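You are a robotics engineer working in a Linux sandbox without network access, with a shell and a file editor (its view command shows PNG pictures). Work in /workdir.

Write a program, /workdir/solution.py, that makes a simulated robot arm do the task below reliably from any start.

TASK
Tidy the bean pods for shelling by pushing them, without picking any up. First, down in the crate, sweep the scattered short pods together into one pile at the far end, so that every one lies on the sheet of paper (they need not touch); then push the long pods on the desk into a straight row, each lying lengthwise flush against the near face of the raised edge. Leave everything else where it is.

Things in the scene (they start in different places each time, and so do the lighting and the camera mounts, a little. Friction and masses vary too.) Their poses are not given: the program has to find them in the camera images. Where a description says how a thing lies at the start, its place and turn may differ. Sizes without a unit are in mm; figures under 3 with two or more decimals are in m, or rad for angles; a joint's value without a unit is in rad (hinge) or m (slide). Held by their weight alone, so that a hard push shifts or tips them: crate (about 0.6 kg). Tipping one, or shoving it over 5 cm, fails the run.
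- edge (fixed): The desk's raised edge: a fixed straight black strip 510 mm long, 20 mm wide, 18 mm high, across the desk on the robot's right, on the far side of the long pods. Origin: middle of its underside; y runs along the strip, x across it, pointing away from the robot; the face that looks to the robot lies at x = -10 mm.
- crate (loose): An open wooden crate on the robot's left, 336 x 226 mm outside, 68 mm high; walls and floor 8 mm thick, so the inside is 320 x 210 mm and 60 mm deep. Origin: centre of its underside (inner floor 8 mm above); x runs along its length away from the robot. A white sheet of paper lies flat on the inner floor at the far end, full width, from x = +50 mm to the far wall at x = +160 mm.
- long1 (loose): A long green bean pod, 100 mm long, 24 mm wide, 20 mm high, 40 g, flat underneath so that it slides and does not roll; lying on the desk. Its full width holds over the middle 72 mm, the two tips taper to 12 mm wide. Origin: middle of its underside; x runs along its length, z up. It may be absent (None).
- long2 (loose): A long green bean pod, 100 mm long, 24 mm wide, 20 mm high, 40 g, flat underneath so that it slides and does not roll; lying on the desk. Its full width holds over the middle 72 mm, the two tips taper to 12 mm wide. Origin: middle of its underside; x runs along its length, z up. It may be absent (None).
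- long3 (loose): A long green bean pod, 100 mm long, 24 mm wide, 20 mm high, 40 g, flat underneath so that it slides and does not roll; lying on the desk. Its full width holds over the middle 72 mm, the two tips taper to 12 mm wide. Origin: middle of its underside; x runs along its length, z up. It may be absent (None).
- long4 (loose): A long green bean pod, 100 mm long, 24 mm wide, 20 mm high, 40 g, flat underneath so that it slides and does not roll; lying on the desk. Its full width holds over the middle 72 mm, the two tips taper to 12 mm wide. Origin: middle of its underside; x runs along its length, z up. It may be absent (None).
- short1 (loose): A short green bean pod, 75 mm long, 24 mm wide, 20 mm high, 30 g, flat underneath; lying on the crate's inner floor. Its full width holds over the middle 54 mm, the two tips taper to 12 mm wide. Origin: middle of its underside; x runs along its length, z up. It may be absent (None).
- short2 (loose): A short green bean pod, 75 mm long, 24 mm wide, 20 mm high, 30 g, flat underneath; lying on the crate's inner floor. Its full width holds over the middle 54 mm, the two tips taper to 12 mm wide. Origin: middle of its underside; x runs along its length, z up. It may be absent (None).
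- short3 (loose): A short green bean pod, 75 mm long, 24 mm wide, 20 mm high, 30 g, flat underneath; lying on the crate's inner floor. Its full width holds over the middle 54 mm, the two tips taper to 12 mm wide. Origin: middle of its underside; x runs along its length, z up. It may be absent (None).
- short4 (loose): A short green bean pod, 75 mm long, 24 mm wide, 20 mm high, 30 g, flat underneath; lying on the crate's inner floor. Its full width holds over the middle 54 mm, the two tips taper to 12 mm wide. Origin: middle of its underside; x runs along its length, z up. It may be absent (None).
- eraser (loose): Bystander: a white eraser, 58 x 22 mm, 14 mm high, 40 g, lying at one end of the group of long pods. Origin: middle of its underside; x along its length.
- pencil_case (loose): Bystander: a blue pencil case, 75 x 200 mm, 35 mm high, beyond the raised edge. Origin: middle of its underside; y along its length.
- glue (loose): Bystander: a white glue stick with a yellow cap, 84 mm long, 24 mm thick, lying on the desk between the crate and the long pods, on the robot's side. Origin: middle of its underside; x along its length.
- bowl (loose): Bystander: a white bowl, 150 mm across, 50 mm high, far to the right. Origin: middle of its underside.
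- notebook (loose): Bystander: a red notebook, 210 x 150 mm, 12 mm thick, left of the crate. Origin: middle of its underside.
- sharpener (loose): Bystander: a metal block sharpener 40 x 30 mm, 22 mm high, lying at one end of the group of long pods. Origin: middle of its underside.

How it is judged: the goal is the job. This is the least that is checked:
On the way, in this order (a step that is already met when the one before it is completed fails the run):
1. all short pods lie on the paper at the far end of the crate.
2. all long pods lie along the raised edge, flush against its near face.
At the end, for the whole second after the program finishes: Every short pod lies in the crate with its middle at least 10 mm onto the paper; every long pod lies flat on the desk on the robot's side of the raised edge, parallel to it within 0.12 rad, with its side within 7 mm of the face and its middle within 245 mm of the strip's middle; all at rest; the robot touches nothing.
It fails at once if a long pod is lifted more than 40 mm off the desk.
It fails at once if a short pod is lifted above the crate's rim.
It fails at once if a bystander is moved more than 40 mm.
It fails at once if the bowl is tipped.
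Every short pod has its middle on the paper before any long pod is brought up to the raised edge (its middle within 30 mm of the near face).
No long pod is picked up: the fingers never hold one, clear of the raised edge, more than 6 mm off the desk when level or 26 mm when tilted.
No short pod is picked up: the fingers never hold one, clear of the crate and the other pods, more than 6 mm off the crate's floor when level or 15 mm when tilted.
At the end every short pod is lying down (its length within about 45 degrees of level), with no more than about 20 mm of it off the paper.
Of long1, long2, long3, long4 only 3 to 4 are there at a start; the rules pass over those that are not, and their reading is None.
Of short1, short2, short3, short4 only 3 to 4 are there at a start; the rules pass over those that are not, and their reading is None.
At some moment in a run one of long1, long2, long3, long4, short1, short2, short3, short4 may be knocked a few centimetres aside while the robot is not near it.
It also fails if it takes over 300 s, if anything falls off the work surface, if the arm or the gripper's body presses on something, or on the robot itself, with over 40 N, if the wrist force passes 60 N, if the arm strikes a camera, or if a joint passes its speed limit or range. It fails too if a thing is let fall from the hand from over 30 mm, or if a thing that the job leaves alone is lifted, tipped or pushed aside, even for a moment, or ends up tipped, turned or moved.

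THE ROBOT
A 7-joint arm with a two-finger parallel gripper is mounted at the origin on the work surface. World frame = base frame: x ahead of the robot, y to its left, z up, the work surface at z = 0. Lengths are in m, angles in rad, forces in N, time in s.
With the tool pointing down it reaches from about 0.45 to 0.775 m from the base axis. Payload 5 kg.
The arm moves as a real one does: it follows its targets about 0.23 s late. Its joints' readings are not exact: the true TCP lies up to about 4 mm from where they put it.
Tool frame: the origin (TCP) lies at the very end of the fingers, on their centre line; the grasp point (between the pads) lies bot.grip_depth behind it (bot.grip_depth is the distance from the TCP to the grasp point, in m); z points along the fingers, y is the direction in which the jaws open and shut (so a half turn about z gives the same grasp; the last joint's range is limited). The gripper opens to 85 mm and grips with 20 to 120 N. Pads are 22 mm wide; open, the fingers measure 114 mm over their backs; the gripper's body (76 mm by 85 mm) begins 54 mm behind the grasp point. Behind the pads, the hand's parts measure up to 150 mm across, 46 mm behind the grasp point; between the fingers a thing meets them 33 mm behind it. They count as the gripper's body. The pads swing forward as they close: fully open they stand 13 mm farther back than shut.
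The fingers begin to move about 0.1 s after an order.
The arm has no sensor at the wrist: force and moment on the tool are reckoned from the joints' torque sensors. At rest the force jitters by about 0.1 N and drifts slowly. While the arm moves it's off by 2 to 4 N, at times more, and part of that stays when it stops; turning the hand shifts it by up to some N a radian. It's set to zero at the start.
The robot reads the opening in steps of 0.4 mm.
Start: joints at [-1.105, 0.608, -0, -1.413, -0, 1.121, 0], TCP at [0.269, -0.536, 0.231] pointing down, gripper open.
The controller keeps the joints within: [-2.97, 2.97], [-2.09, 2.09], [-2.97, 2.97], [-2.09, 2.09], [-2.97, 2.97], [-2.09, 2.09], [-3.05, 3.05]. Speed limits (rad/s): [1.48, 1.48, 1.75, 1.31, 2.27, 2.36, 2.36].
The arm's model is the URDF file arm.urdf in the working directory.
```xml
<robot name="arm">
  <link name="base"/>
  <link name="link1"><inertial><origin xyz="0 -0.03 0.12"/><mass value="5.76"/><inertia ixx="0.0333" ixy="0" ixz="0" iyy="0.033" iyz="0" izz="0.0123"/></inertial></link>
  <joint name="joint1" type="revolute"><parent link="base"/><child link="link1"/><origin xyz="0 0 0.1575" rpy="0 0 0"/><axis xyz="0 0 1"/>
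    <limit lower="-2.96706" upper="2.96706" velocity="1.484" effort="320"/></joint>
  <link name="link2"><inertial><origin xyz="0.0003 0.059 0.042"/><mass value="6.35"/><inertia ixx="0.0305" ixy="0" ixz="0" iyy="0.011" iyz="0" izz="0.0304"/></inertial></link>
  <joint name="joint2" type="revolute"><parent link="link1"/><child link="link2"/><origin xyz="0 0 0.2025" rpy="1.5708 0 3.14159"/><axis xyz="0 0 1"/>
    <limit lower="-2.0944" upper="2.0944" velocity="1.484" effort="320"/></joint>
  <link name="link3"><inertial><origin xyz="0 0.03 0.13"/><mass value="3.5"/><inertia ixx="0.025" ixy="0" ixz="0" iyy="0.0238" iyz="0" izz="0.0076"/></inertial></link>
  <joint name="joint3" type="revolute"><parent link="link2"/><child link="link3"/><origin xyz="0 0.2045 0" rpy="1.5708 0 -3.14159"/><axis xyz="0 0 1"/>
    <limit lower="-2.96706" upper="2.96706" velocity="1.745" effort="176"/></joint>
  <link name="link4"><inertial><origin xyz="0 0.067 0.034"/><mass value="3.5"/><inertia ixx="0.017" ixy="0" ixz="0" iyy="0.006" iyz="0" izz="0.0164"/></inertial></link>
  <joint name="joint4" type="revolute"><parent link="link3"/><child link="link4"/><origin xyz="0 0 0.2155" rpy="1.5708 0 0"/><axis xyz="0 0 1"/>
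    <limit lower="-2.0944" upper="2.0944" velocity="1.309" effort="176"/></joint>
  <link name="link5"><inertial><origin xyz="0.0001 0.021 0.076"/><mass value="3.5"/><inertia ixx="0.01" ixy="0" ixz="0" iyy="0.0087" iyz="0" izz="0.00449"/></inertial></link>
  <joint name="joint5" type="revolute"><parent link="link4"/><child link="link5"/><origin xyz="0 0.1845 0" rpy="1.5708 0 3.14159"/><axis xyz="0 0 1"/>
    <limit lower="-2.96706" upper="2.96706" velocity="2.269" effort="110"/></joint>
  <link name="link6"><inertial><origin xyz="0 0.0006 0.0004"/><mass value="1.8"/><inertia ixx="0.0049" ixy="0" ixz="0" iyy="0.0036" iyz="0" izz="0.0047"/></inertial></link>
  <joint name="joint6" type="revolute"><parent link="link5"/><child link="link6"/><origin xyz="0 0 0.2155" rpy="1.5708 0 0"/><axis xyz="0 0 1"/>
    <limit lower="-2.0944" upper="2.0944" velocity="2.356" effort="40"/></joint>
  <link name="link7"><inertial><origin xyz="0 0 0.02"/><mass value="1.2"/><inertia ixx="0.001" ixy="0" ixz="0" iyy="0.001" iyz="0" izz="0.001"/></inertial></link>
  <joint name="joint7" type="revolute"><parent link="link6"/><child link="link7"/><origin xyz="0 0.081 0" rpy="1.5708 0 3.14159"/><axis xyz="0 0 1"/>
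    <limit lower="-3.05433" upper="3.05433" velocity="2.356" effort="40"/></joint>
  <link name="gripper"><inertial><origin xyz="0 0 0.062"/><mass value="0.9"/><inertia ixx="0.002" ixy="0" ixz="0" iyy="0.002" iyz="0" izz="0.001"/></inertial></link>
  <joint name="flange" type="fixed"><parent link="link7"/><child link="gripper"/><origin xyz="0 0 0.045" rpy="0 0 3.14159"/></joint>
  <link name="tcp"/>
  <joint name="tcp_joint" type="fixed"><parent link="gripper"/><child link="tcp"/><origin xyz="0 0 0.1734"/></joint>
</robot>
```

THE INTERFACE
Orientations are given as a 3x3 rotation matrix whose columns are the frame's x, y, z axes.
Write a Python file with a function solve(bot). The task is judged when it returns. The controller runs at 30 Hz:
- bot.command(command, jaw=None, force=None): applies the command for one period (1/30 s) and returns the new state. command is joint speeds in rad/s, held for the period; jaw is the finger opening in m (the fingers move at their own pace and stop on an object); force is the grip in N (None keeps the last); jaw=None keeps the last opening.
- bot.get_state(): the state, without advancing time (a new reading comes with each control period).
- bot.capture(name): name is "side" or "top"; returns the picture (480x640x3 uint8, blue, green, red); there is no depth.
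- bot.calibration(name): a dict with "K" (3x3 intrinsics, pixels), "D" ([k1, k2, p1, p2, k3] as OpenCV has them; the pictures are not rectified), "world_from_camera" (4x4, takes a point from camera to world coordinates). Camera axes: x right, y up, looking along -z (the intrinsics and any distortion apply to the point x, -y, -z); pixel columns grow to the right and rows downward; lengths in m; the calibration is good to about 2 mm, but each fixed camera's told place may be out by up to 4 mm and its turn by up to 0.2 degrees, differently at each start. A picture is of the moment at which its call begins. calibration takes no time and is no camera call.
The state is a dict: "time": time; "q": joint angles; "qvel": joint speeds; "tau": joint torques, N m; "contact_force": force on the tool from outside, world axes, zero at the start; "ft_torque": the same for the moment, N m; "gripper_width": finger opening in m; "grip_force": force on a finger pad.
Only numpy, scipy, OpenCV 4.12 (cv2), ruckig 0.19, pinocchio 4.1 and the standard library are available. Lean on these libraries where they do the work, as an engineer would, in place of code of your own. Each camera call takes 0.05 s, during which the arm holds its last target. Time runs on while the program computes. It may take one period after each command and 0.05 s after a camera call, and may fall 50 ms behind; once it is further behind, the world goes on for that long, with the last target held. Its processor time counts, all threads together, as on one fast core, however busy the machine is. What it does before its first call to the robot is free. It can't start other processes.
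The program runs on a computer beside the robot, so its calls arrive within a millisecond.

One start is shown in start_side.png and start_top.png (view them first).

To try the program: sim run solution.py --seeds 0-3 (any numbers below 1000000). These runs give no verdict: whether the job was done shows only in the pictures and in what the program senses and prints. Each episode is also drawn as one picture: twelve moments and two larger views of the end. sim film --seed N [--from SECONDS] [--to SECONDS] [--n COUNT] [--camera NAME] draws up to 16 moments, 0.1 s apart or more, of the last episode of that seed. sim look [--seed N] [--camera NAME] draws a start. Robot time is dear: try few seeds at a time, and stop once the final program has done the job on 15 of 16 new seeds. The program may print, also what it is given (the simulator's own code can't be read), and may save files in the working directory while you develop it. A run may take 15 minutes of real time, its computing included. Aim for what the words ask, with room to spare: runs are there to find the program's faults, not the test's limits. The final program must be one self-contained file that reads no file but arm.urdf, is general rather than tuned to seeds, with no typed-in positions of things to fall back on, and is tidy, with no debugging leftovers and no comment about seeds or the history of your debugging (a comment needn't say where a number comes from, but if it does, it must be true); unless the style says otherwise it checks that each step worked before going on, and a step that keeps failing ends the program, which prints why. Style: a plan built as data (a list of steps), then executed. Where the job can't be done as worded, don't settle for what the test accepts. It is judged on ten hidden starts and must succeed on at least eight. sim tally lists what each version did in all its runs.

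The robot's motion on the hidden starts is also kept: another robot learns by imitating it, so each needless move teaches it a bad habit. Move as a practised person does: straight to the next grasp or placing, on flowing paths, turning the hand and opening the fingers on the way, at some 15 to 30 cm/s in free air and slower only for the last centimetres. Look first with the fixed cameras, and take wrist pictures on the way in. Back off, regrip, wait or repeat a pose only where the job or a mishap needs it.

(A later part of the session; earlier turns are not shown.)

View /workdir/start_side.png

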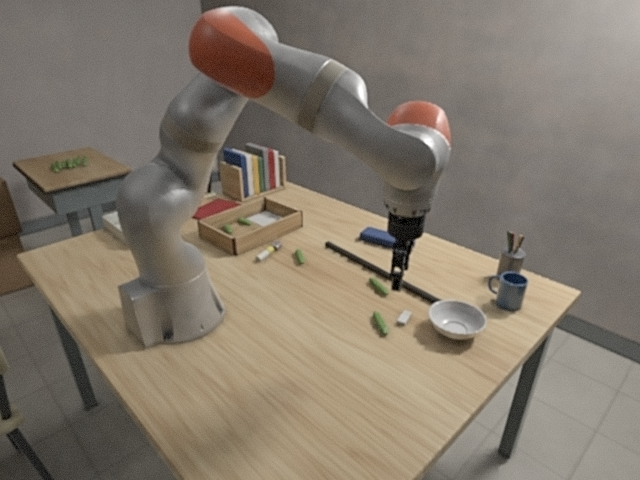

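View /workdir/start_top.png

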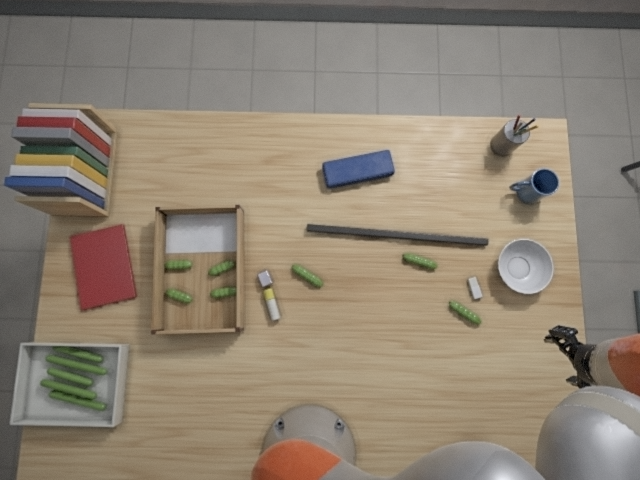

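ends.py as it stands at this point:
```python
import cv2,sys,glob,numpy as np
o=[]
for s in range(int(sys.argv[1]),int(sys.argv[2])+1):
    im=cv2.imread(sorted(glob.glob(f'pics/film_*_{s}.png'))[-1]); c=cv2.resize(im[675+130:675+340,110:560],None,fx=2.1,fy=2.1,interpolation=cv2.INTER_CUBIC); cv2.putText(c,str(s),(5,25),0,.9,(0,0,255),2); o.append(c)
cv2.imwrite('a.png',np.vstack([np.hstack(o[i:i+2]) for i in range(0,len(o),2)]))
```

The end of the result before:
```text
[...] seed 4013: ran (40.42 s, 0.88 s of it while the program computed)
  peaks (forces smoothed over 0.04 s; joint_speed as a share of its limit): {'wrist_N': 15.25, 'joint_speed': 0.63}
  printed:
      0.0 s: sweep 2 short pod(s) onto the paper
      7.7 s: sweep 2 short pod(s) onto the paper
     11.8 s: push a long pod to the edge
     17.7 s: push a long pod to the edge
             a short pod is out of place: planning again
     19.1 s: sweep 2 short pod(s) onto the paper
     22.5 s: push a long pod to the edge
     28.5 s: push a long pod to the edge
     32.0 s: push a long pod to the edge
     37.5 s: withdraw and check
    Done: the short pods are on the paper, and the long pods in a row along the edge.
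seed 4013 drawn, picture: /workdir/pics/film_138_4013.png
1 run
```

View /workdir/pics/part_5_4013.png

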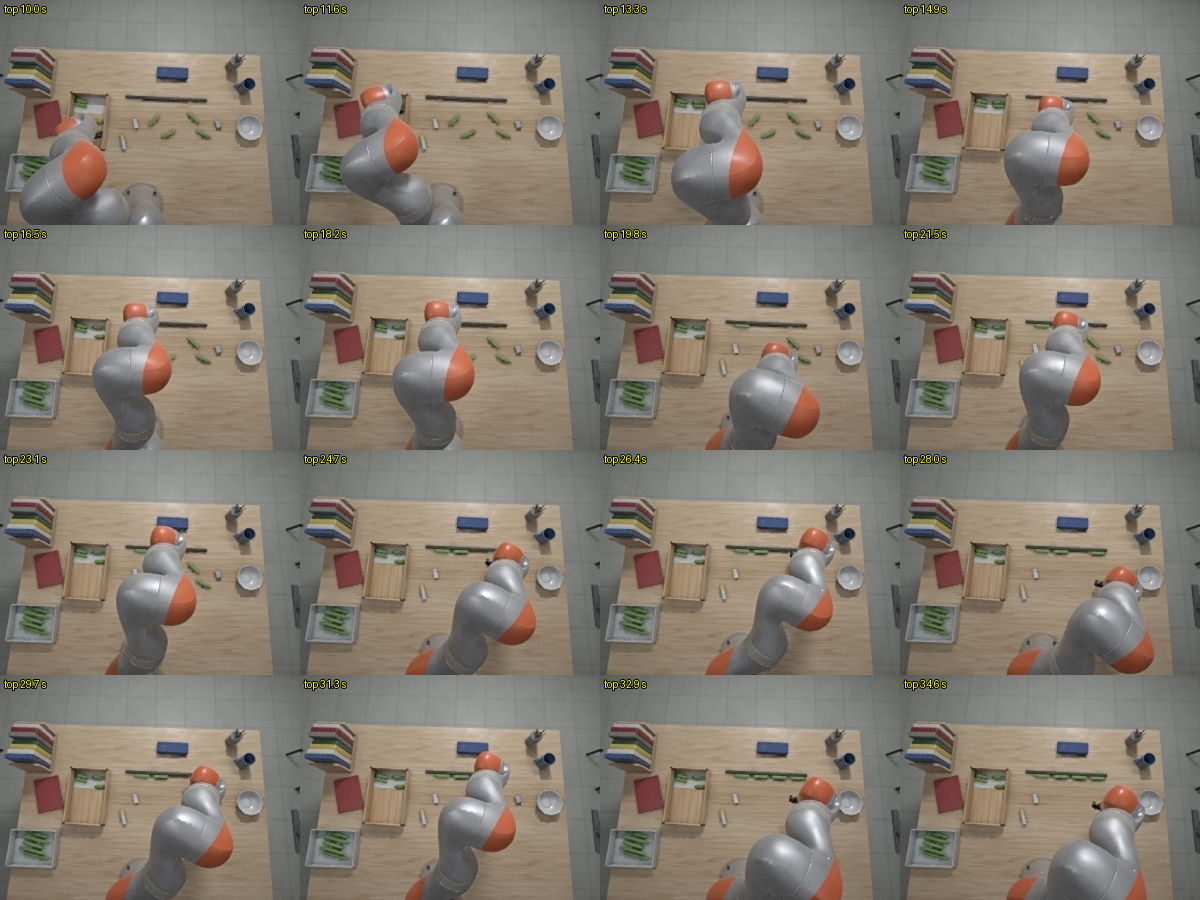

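```bash
cd /workdir && sim run solution.py --seeds 5000-5007 | grep -v "drawn\|^ *[0-9.]* s: \(push\|shift\|withdraw\)"; python ends.py 5000 5007
```

View /workdir/a.png

View /workdir/pics/film_138_4013.png

```text
seed 5000: ran (26.15 s, 0.05 s of it while the program computed)
  peaks (forces smoothed over 0.04 s; joint_speed as a share of its limit): {'wrist_N': 15.85, 'joint_speed': 0.65}
  printed:
      0.0 s: sweep 2 short pod(s) onto the paper
      6.8 s: sweep 2 short pod(s) onto the paper
    Done: the short pods are on the paper, and the long pods in a row along the edge.
seed 5001: ran (31.02 s, 0.06 s of it while the program computed)
  peaks (forces smoothed over 0.04 s; joint_speed as a share of its limit): {'wrist_N': 17.04, 'joint_speed': 0.78}
  printed:
      0.0 s: sweep 2 short pod(s) onto the paper
      7.0 s: sweep 2 short pod(s) onto the paper
    Done: the short pods are on the paper, and the long pods in a row along the edge.
seed 5002: ran (43.45 s, 0.73 s of it while the program computed)
  peaks (forces smoothed over 0.04 s; joint_speed as a share of its limit): {'wrist_N': 16.38, 'joint_speed': 0.79}
  printed:
      0.0 s: sweep 2 short pod(s) onto the paper
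      7.5 s: sweep 2 short pod(s) onto the paper
             a short pod is out of place: planning again
     22.3 s: sweep 1 short pod(s) onto the paper
    Done: the short pods are on the paper, and the long pods in a row along the edge.
seed 5003: ran (29.47 s)
  peaks (forces smoothed over 0.04 s; joint_speed as a share of its limit): {'wrist_N': 16.74, 'joint_speed': 0.71}
  printed:
      0.0 s: sweep 2 short pod(s) onto the paper
      6.8 s: sweep 2 short pod(s) onto the paper
    Done: the short pods are on the paper, and the long pods in a row along the edge.
seed 5004: ran (28.95 s, 0.05 s of it while the program computed)
  peaks (forces smoothed over 0.04 s; joint_speed as a share of its limit): {'wrist_N': 14.66, 'joint_speed': 0.65}
  printed:
      0.0 s: sweep 1 short pod(s) onto the paper
      6.7 s: sweep 2 short pod(s) onto the paper
    Done: the short pods are on the paper, and the long pods in a row along the edge.
seed 5005: ran (29.77 s, 0.33 s of it while the program computed)
  peaks (forces smoothed over 0.04 s; joint_speed as a share of its limit): {'wrist_N': 18.93, 'joint_speed': 0.62}
  printed:
      0.0 s: sweep 2 short pod(s) onto the paper
      7.3 s: sweep 1 short pod(s) onto the paper
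    Done: the short pods are on the paper, and the long pods in a row along the edge.
seed 5006: ran (34.33 s, 0.62 s of it while the program computed)
  peaks (forces smoothed over 0.04 s; joint_speed as a share of its limit): {'wrist_N': 18.11, 'joint_speed': 0.75}
  printed:
      0.0 s: sweep 2 short pod(s) onto the paper
      7.5 s: sweep 2 short pod(s) onto the paper
    Done: the short pods are on the paper, and the long pods in a row along the edge.
seed 5007: ran (27.86 s, 0.06 s of it while the program computed)
  peaks (forces smoothed over 0.04 s; joint_speed as a share of its limit): {'wrist_N': 17.01, 'joint_speed': 0.67}
  printed:
      0.0 s: sweep 2 short pod(s) onto the paper
      7.1 s: sweep 2 short pod(s) onto the paper
    Done: the short pods are on the paper, and the long pods in a row along the edge.
8 run
```

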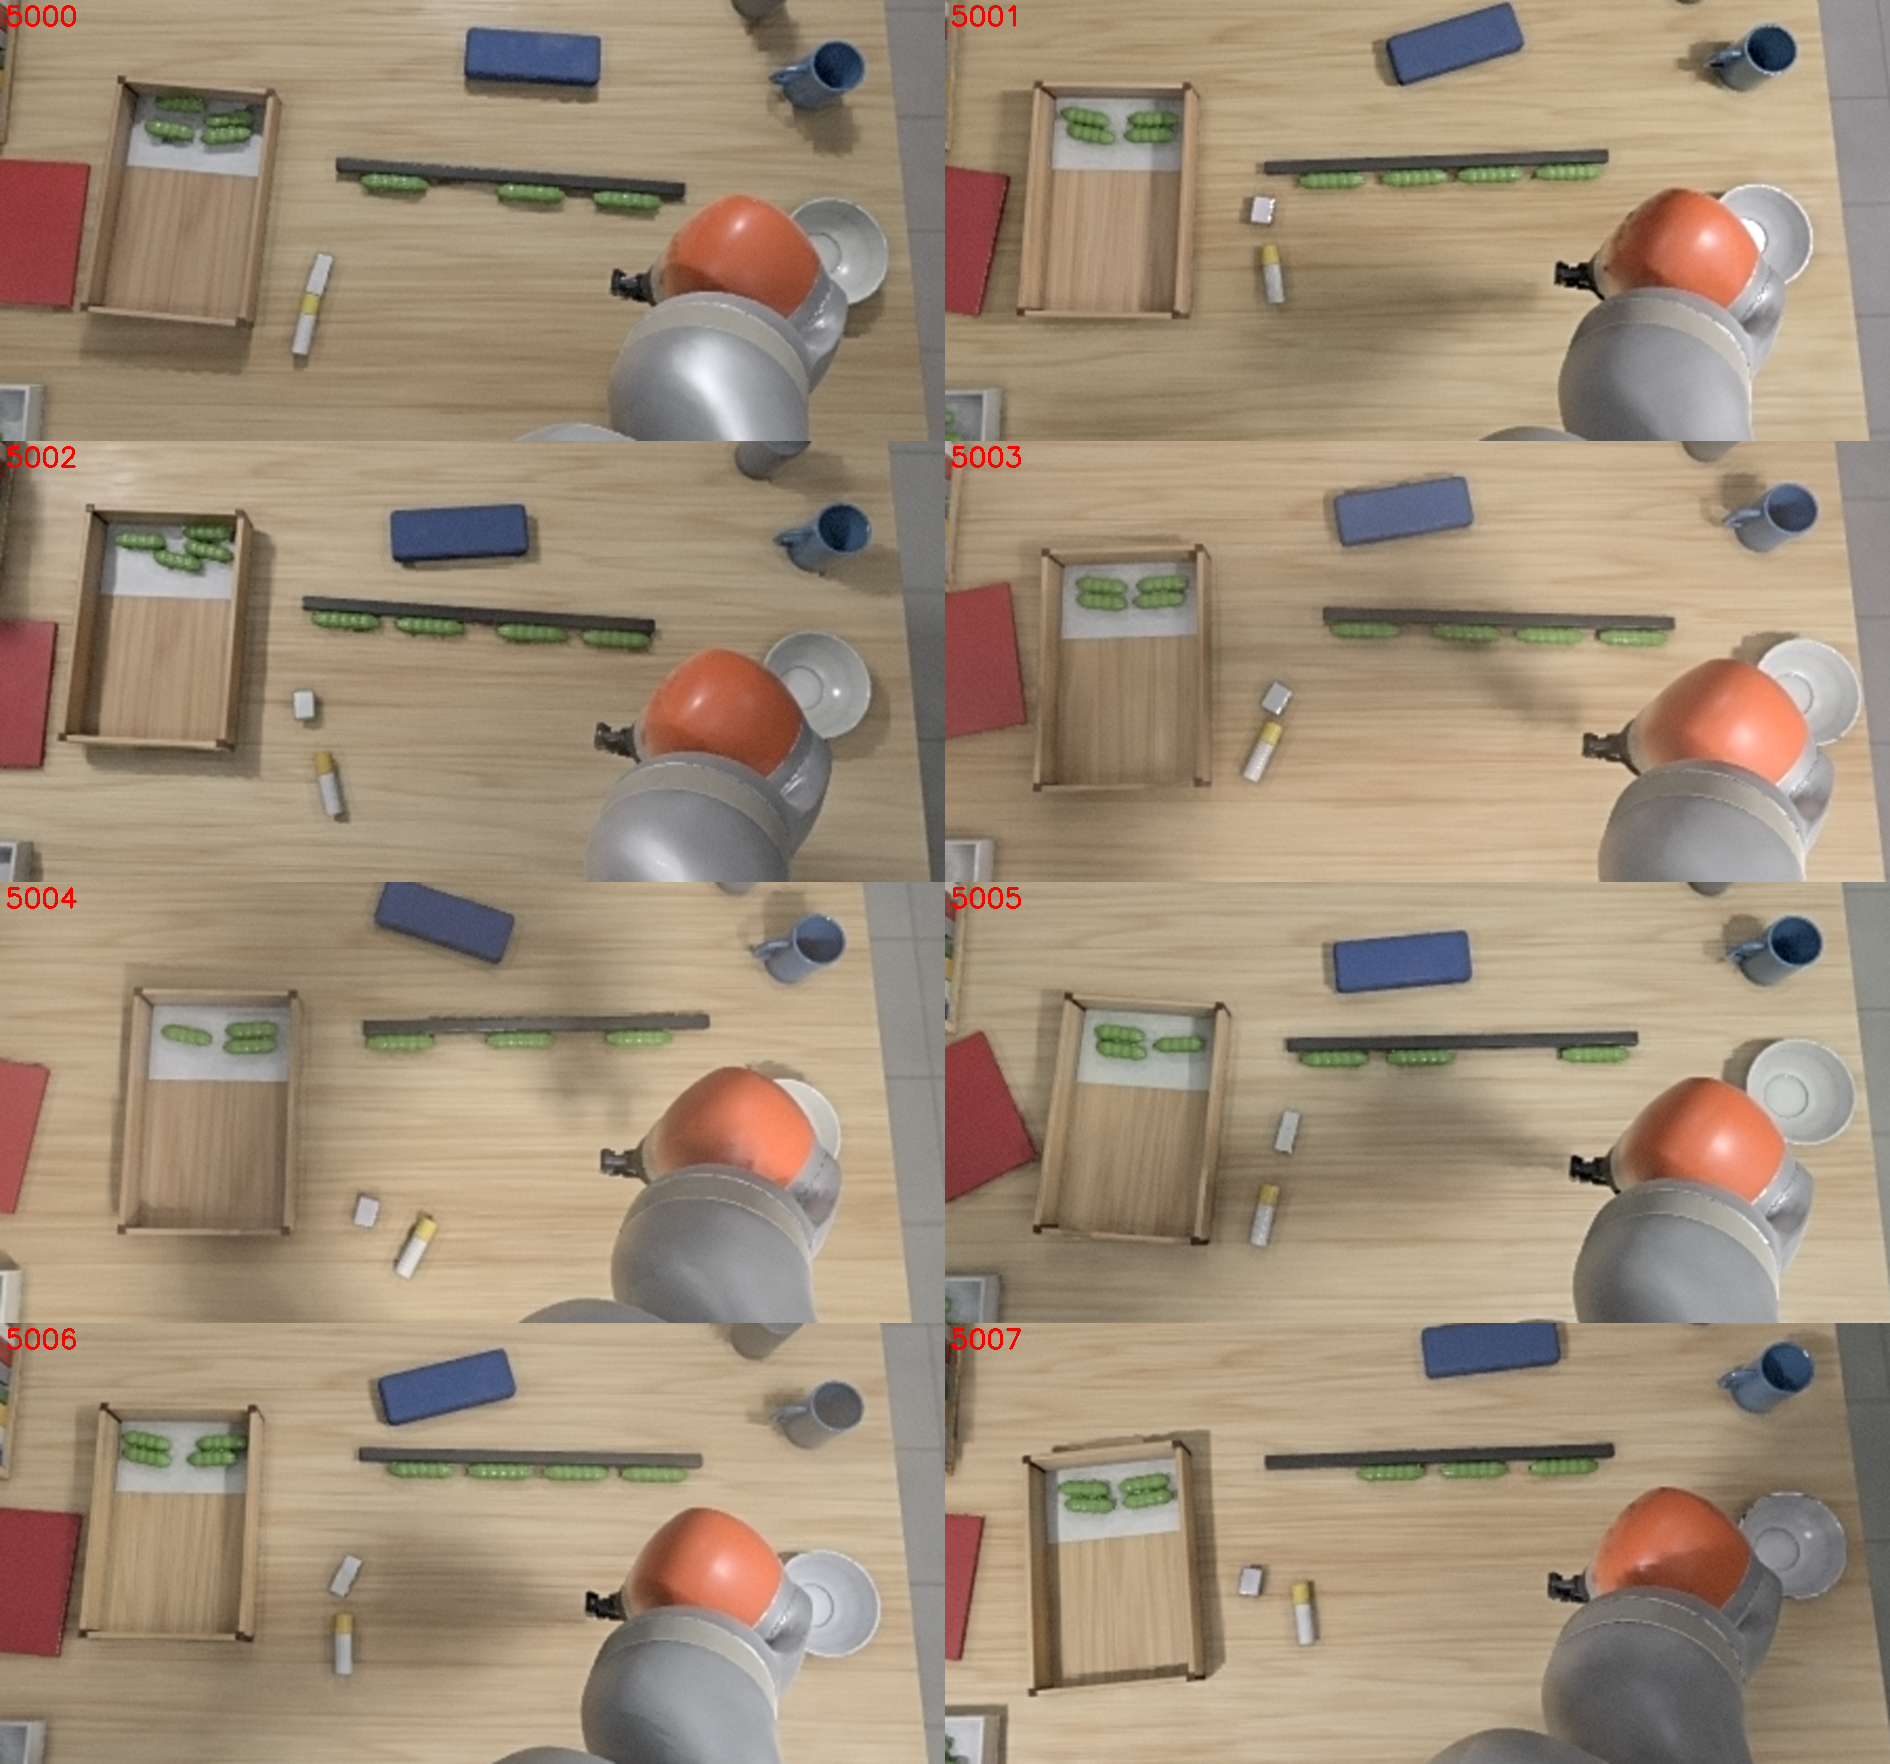

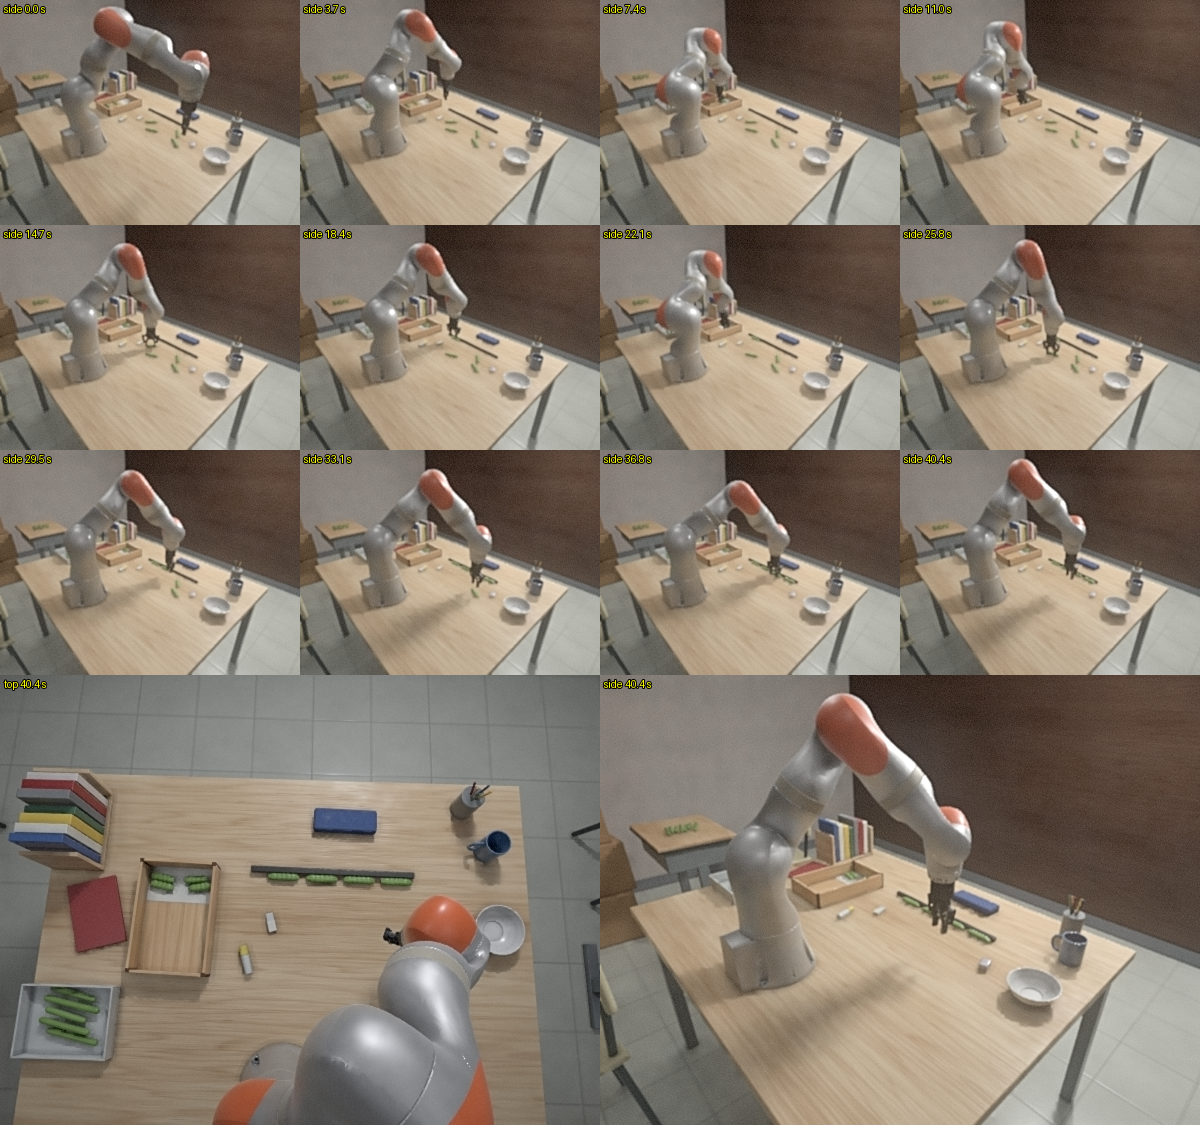

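```bash
cd /workdir && sim run solution.py --seeds 5008-5015 | grep -v "drawn\|^ *[0-9.]* s: \(push\|shift\|withdraw\)"; python ends.py 5008 5015; sim tally | tail -2; cp "$(sim film --seed 5002 --from 12 --to 30 --n 16 --camera top | awk '{print $2}')" b.png; awk 'length>120' solution.py
```

View /workdir/a.png

View /workdir/b.png

```text
seed 5008: ran (35.08 s, 0.53 s of it while the program computed)
  peaks (forces smoothed over 0.04 s; joint_speed as a share of its limit): {'wrist_N': 17.14, 'joint_speed': 0.65}
  printed:
      0.0 s: sweep 2 short pod(s) onto the paper
      7.3 s: sweep 2 short pod(s) onto the paper
    Done: the short pods are on the paper, and the long pods in a row along the edge.
seed 5009: ran (27.49 s, 0.06 s of it while the program computed)
  peaks (forces smoothed over 0.04 s; joint_speed as a share of its limit): {'wrist_N': 16.61, 'joint_speed': 0.65}
  printed:
      0.0 s: sweep 2 short pod(s) onto the paper
      6.6 s: sweep 2 short pod(s) onto the paper
    Done: the short pods are on the paper, and the long pods in a row along the edge.
seed 5010: ran (29.04 s, 0.38 s of it while the program computed)
  peaks (forces smoothed over 0.04 s; joint_speed as a share of its limit): {'wrist_N': 16.2, 'joint_speed': 0.6}
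  printed:
      0.0 s: sweep 2 short pod(s) onto the paper
      7.4 s: sweep 2 short pod(s) onto the paper
    Done: the short pods are on the paper, and the long pods in a row along the edge.
seed 5011: ran (41.77 s, 0.97 s of it while the program computed)
  peaks (forces smoothed over 0.04 s; joint_speed as a share of its limit): {'wrist_N': 17.28, 'joint_speed': 0.74}
  printed:
      0.0 s: sweep 1 short pod(s) onto the paper
      6.8 s: sweep 2 short pod(s) onto the paper
             a long pod is out of place: planning again
    Done: the short pods are on the paper, and the long pods in a row along the edge.
seed 5012: ran (29.49 s, 0.06 s of it while the program computed)
  peaks (forces smoothed over 0.04 s; joint_speed as a share of its limit): {'wrist_N': 15.94, 'joint_speed': 0.86}
  printed:
      0.0 s: sweep 1 short pod(s) onto the paper
      7.3 s: sweep 2 short pod(s) onto the paper
    Done: the short pods are on the paper, and the long pods in a row along the edge.
seed 5013: ran (35.59 s, 1.18 s of it while the program computed)
  peaks (forces smoothed over 0.04 s; joint_speed as a share of its limit): {'wrist_N': 17.93, 'joint_speed': 0.65}
  printed:
      0.0 s: sweep 2 short pod(s) onto the paper
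      7.2 s: sweep 2 short pod(s) onto the paper
             a long pod is not where the plan has it: planning again
             a long pod is not where the plan has it: planning again
    Done: the short pods are on the paper, and the long pods in a row along the edge.
seed 5014: ran (30.6 s, 0.67 s of it while the program computed)
  peaks (forces smoothed over 0.04 s; joint_speed as a share of its limit): {'wrist_N': 16.48, 'joint_speed': 0.79}
  printed:
      0.0 s: sweep 1 short pod(s) onto the paper
      6.9 s: sweep 2 short pod(s) onto the paper
    Done: the short pods are on the paper, and the long pods in a row along the edge.
seed 5015: ran (28.82 s, 0.05 s of it while the program computed)
  peaks (forces smoothed over 0.04 s; joint_speed as a share of its limit): {'wrist_N': 15.59, 'joint_speed': 0.75}
  printed:
      0.0 s: sweep 2 short pod(s) onto the paper
      6.8 s: sweep 2 short pod(s) onto the paper
    Done: the short pods are on the paper, and the long pods in a row along the edge.
8 run
version 13, solution.py: 16 runs, on seeds 4000-4015; peak wrist force 19 N, highest fall 0 mm, largest shift of a thing to be left alone 0 mm
version 14, solution.py as it stands: 17 runs, on seeds 4013,5000-5015; peak wrist force 19 N, highest fall 0 mm, largest shift of a thing to be left alone 0 mm
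```

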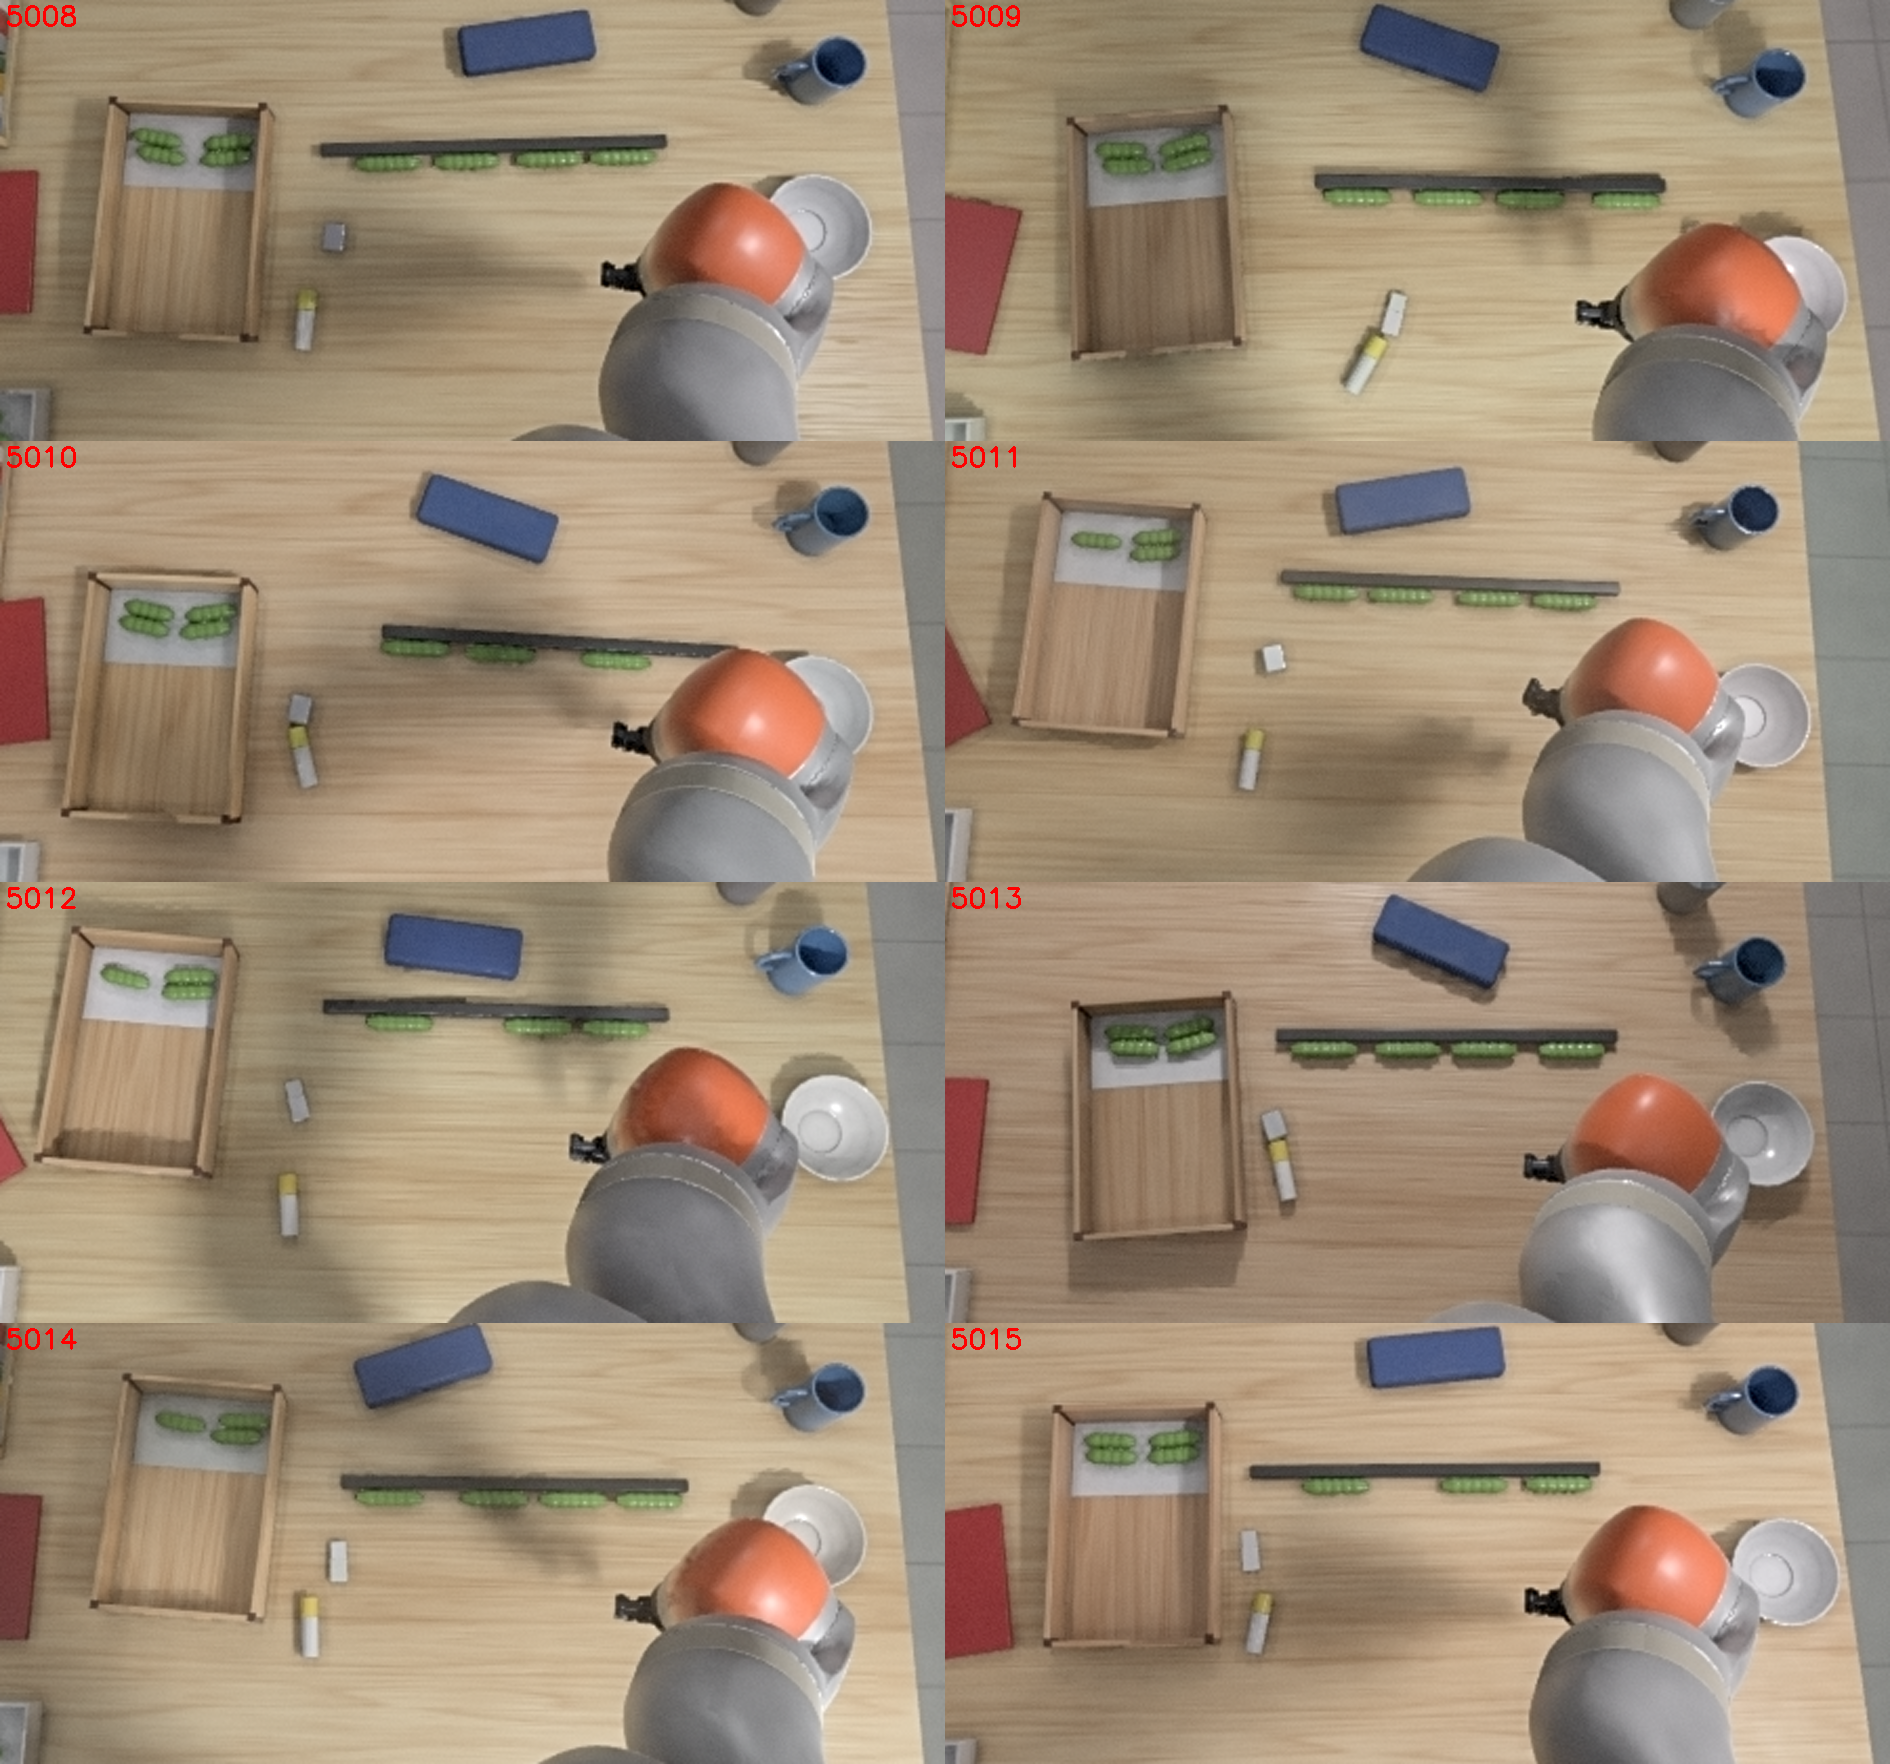

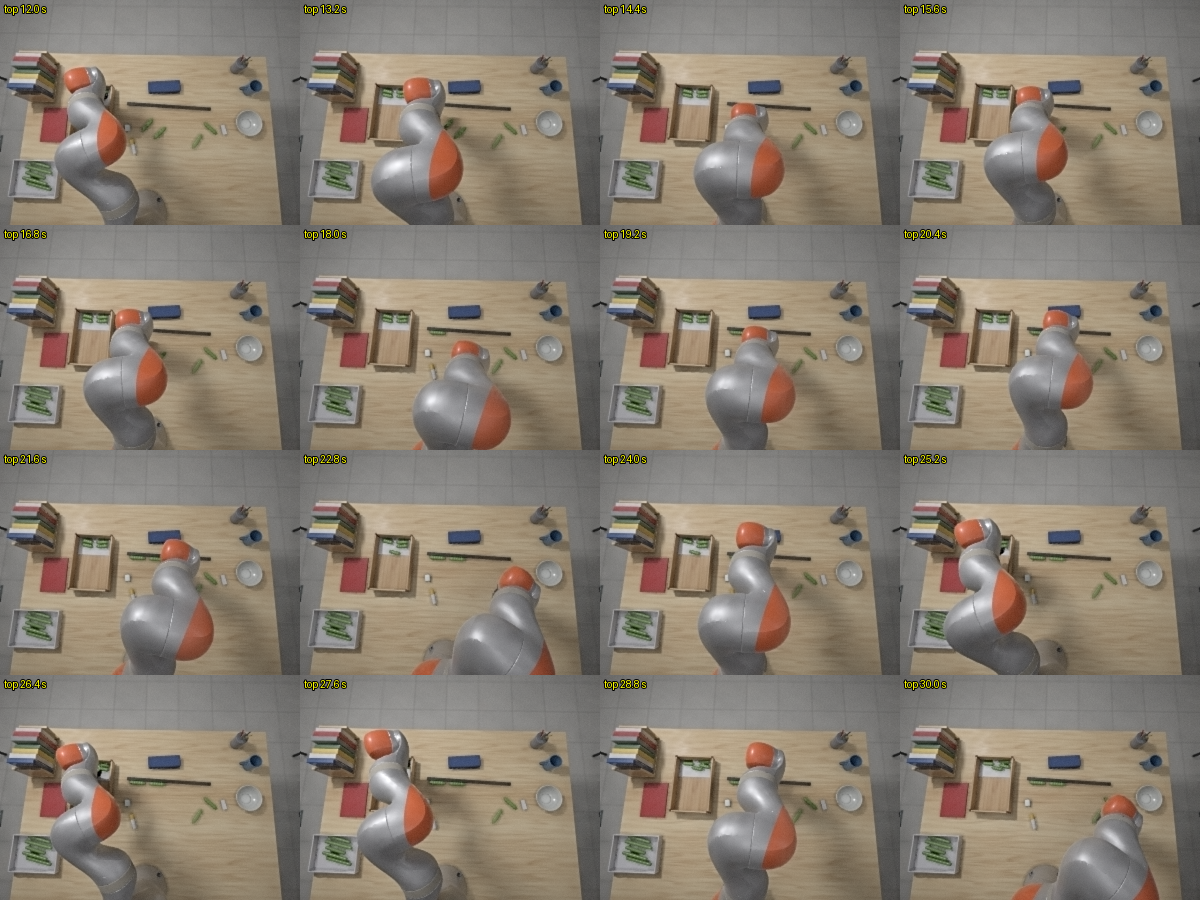

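```bash
cd /workdir && cp "$(sim film --seed 5011 --from 12 --to 40 --n 16 --camera top | awk '{print $2}')" a.png; cp "$(sim film --seed 5013 --from 6 --to 30 --n 16 --camera top | awk '{print $2}')" b.png; cp "$(sim film --seed 5010 --from 4 --to 28 --n 4 --camera top | awk '{print $2}')" c.png
```

View /workdir/a.png

View /workdir/b.png

View /workdir/c.png

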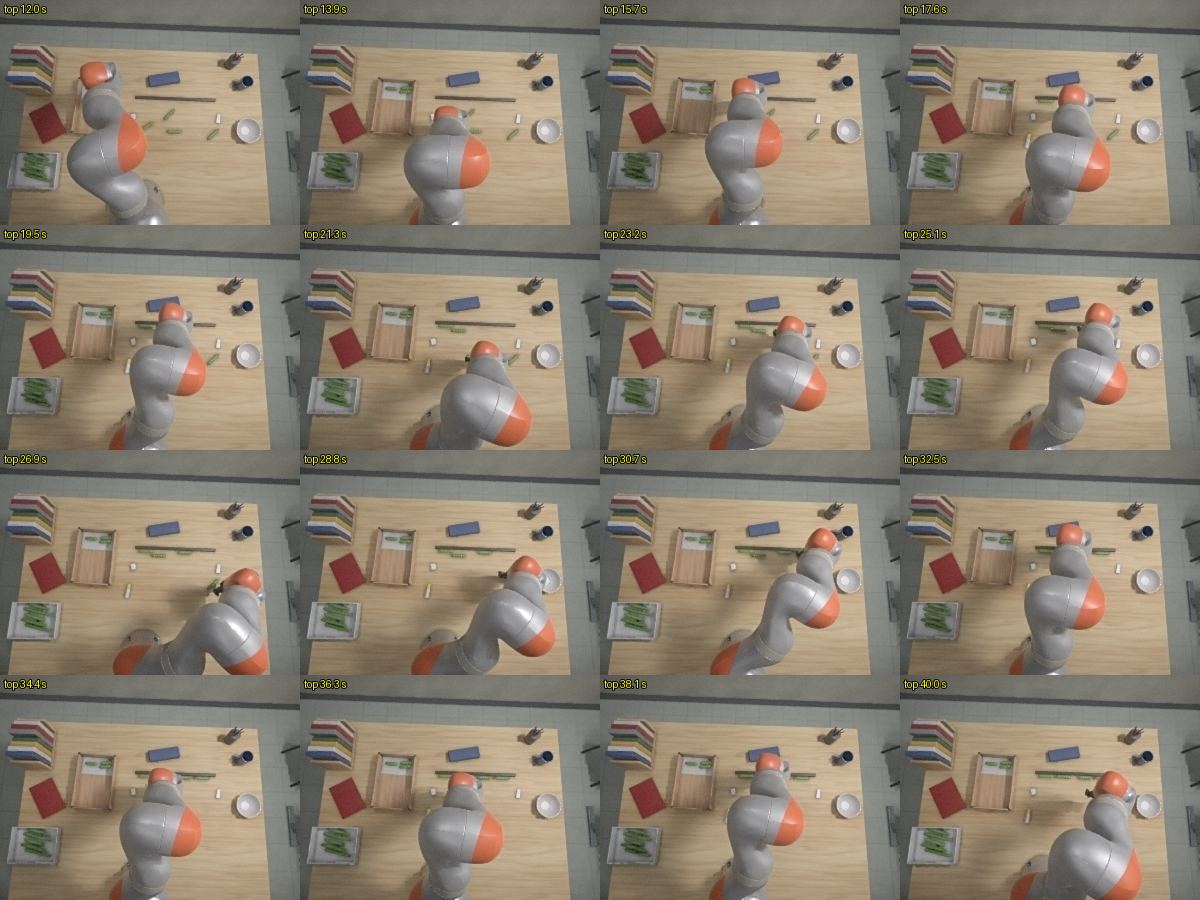

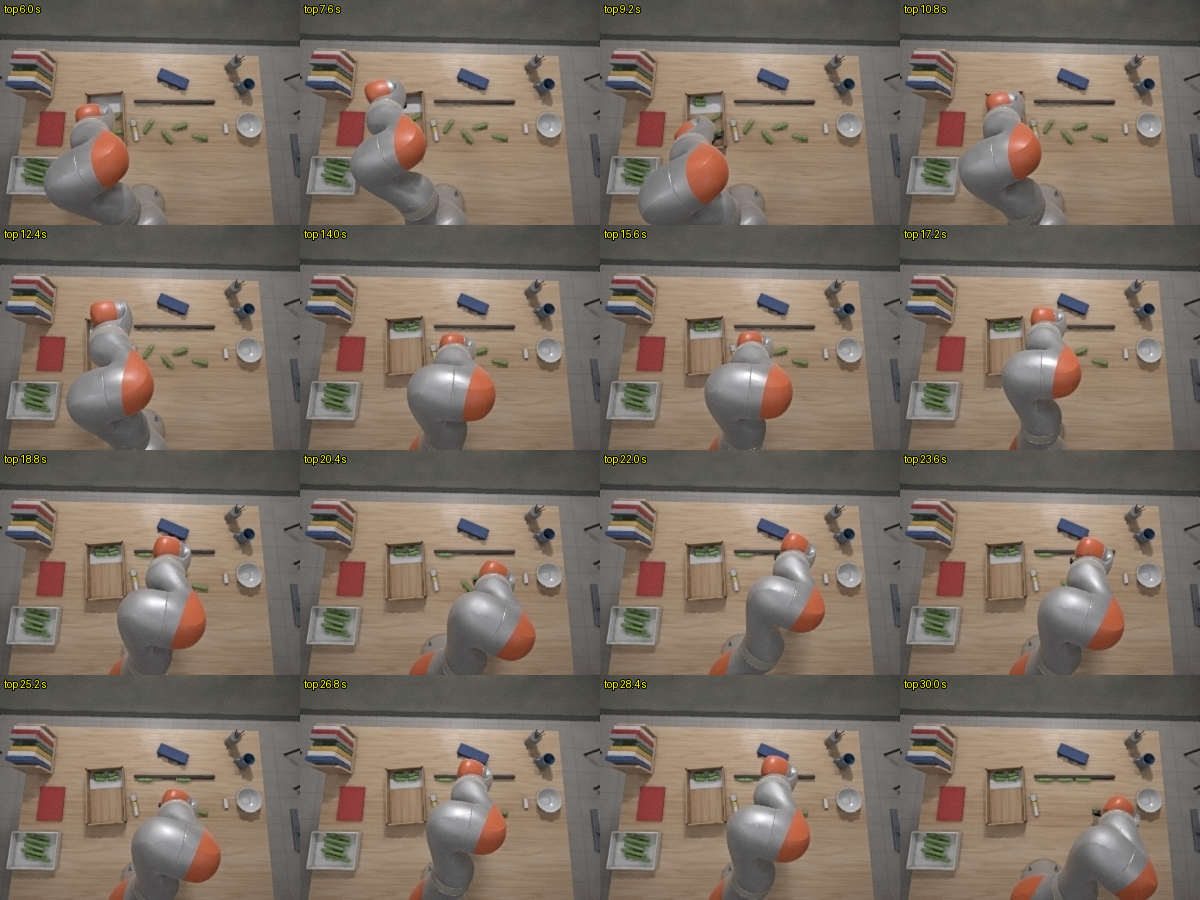

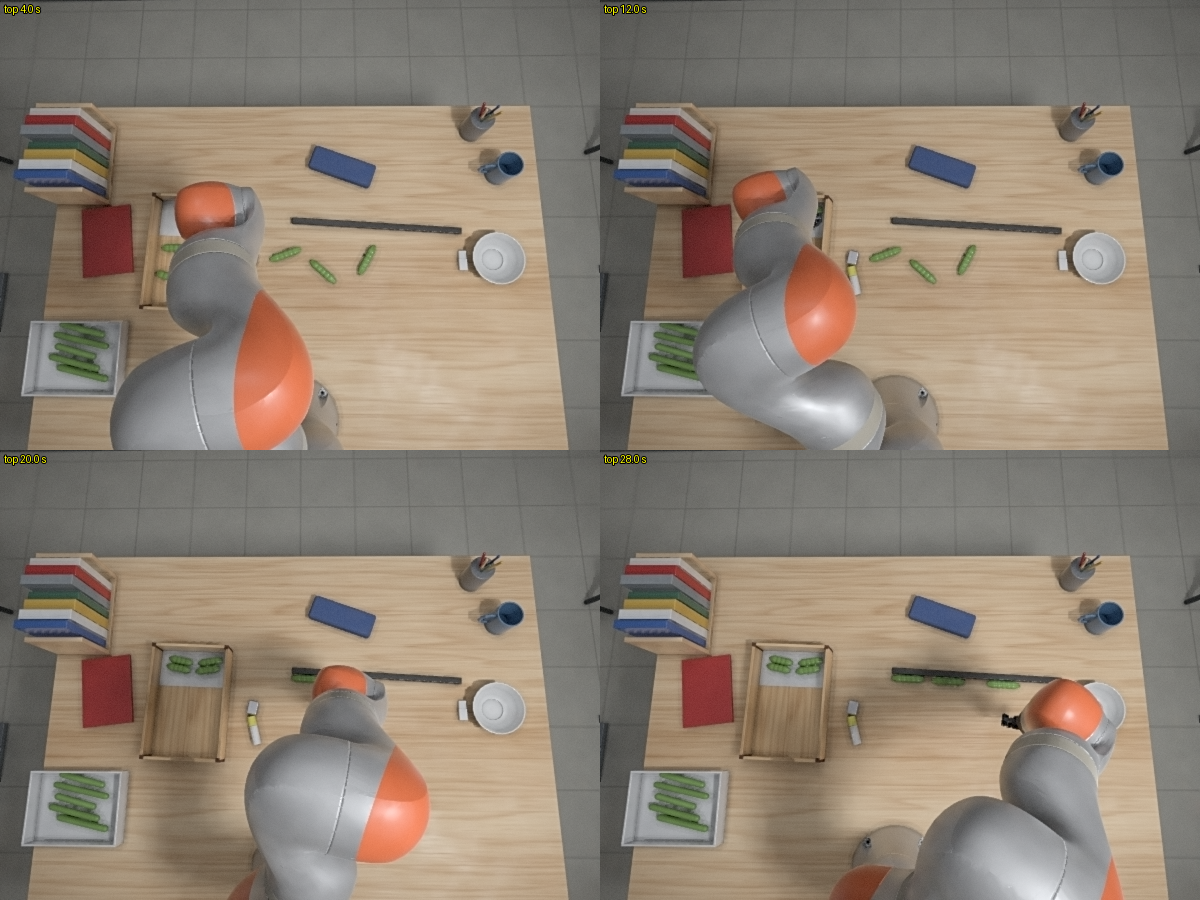

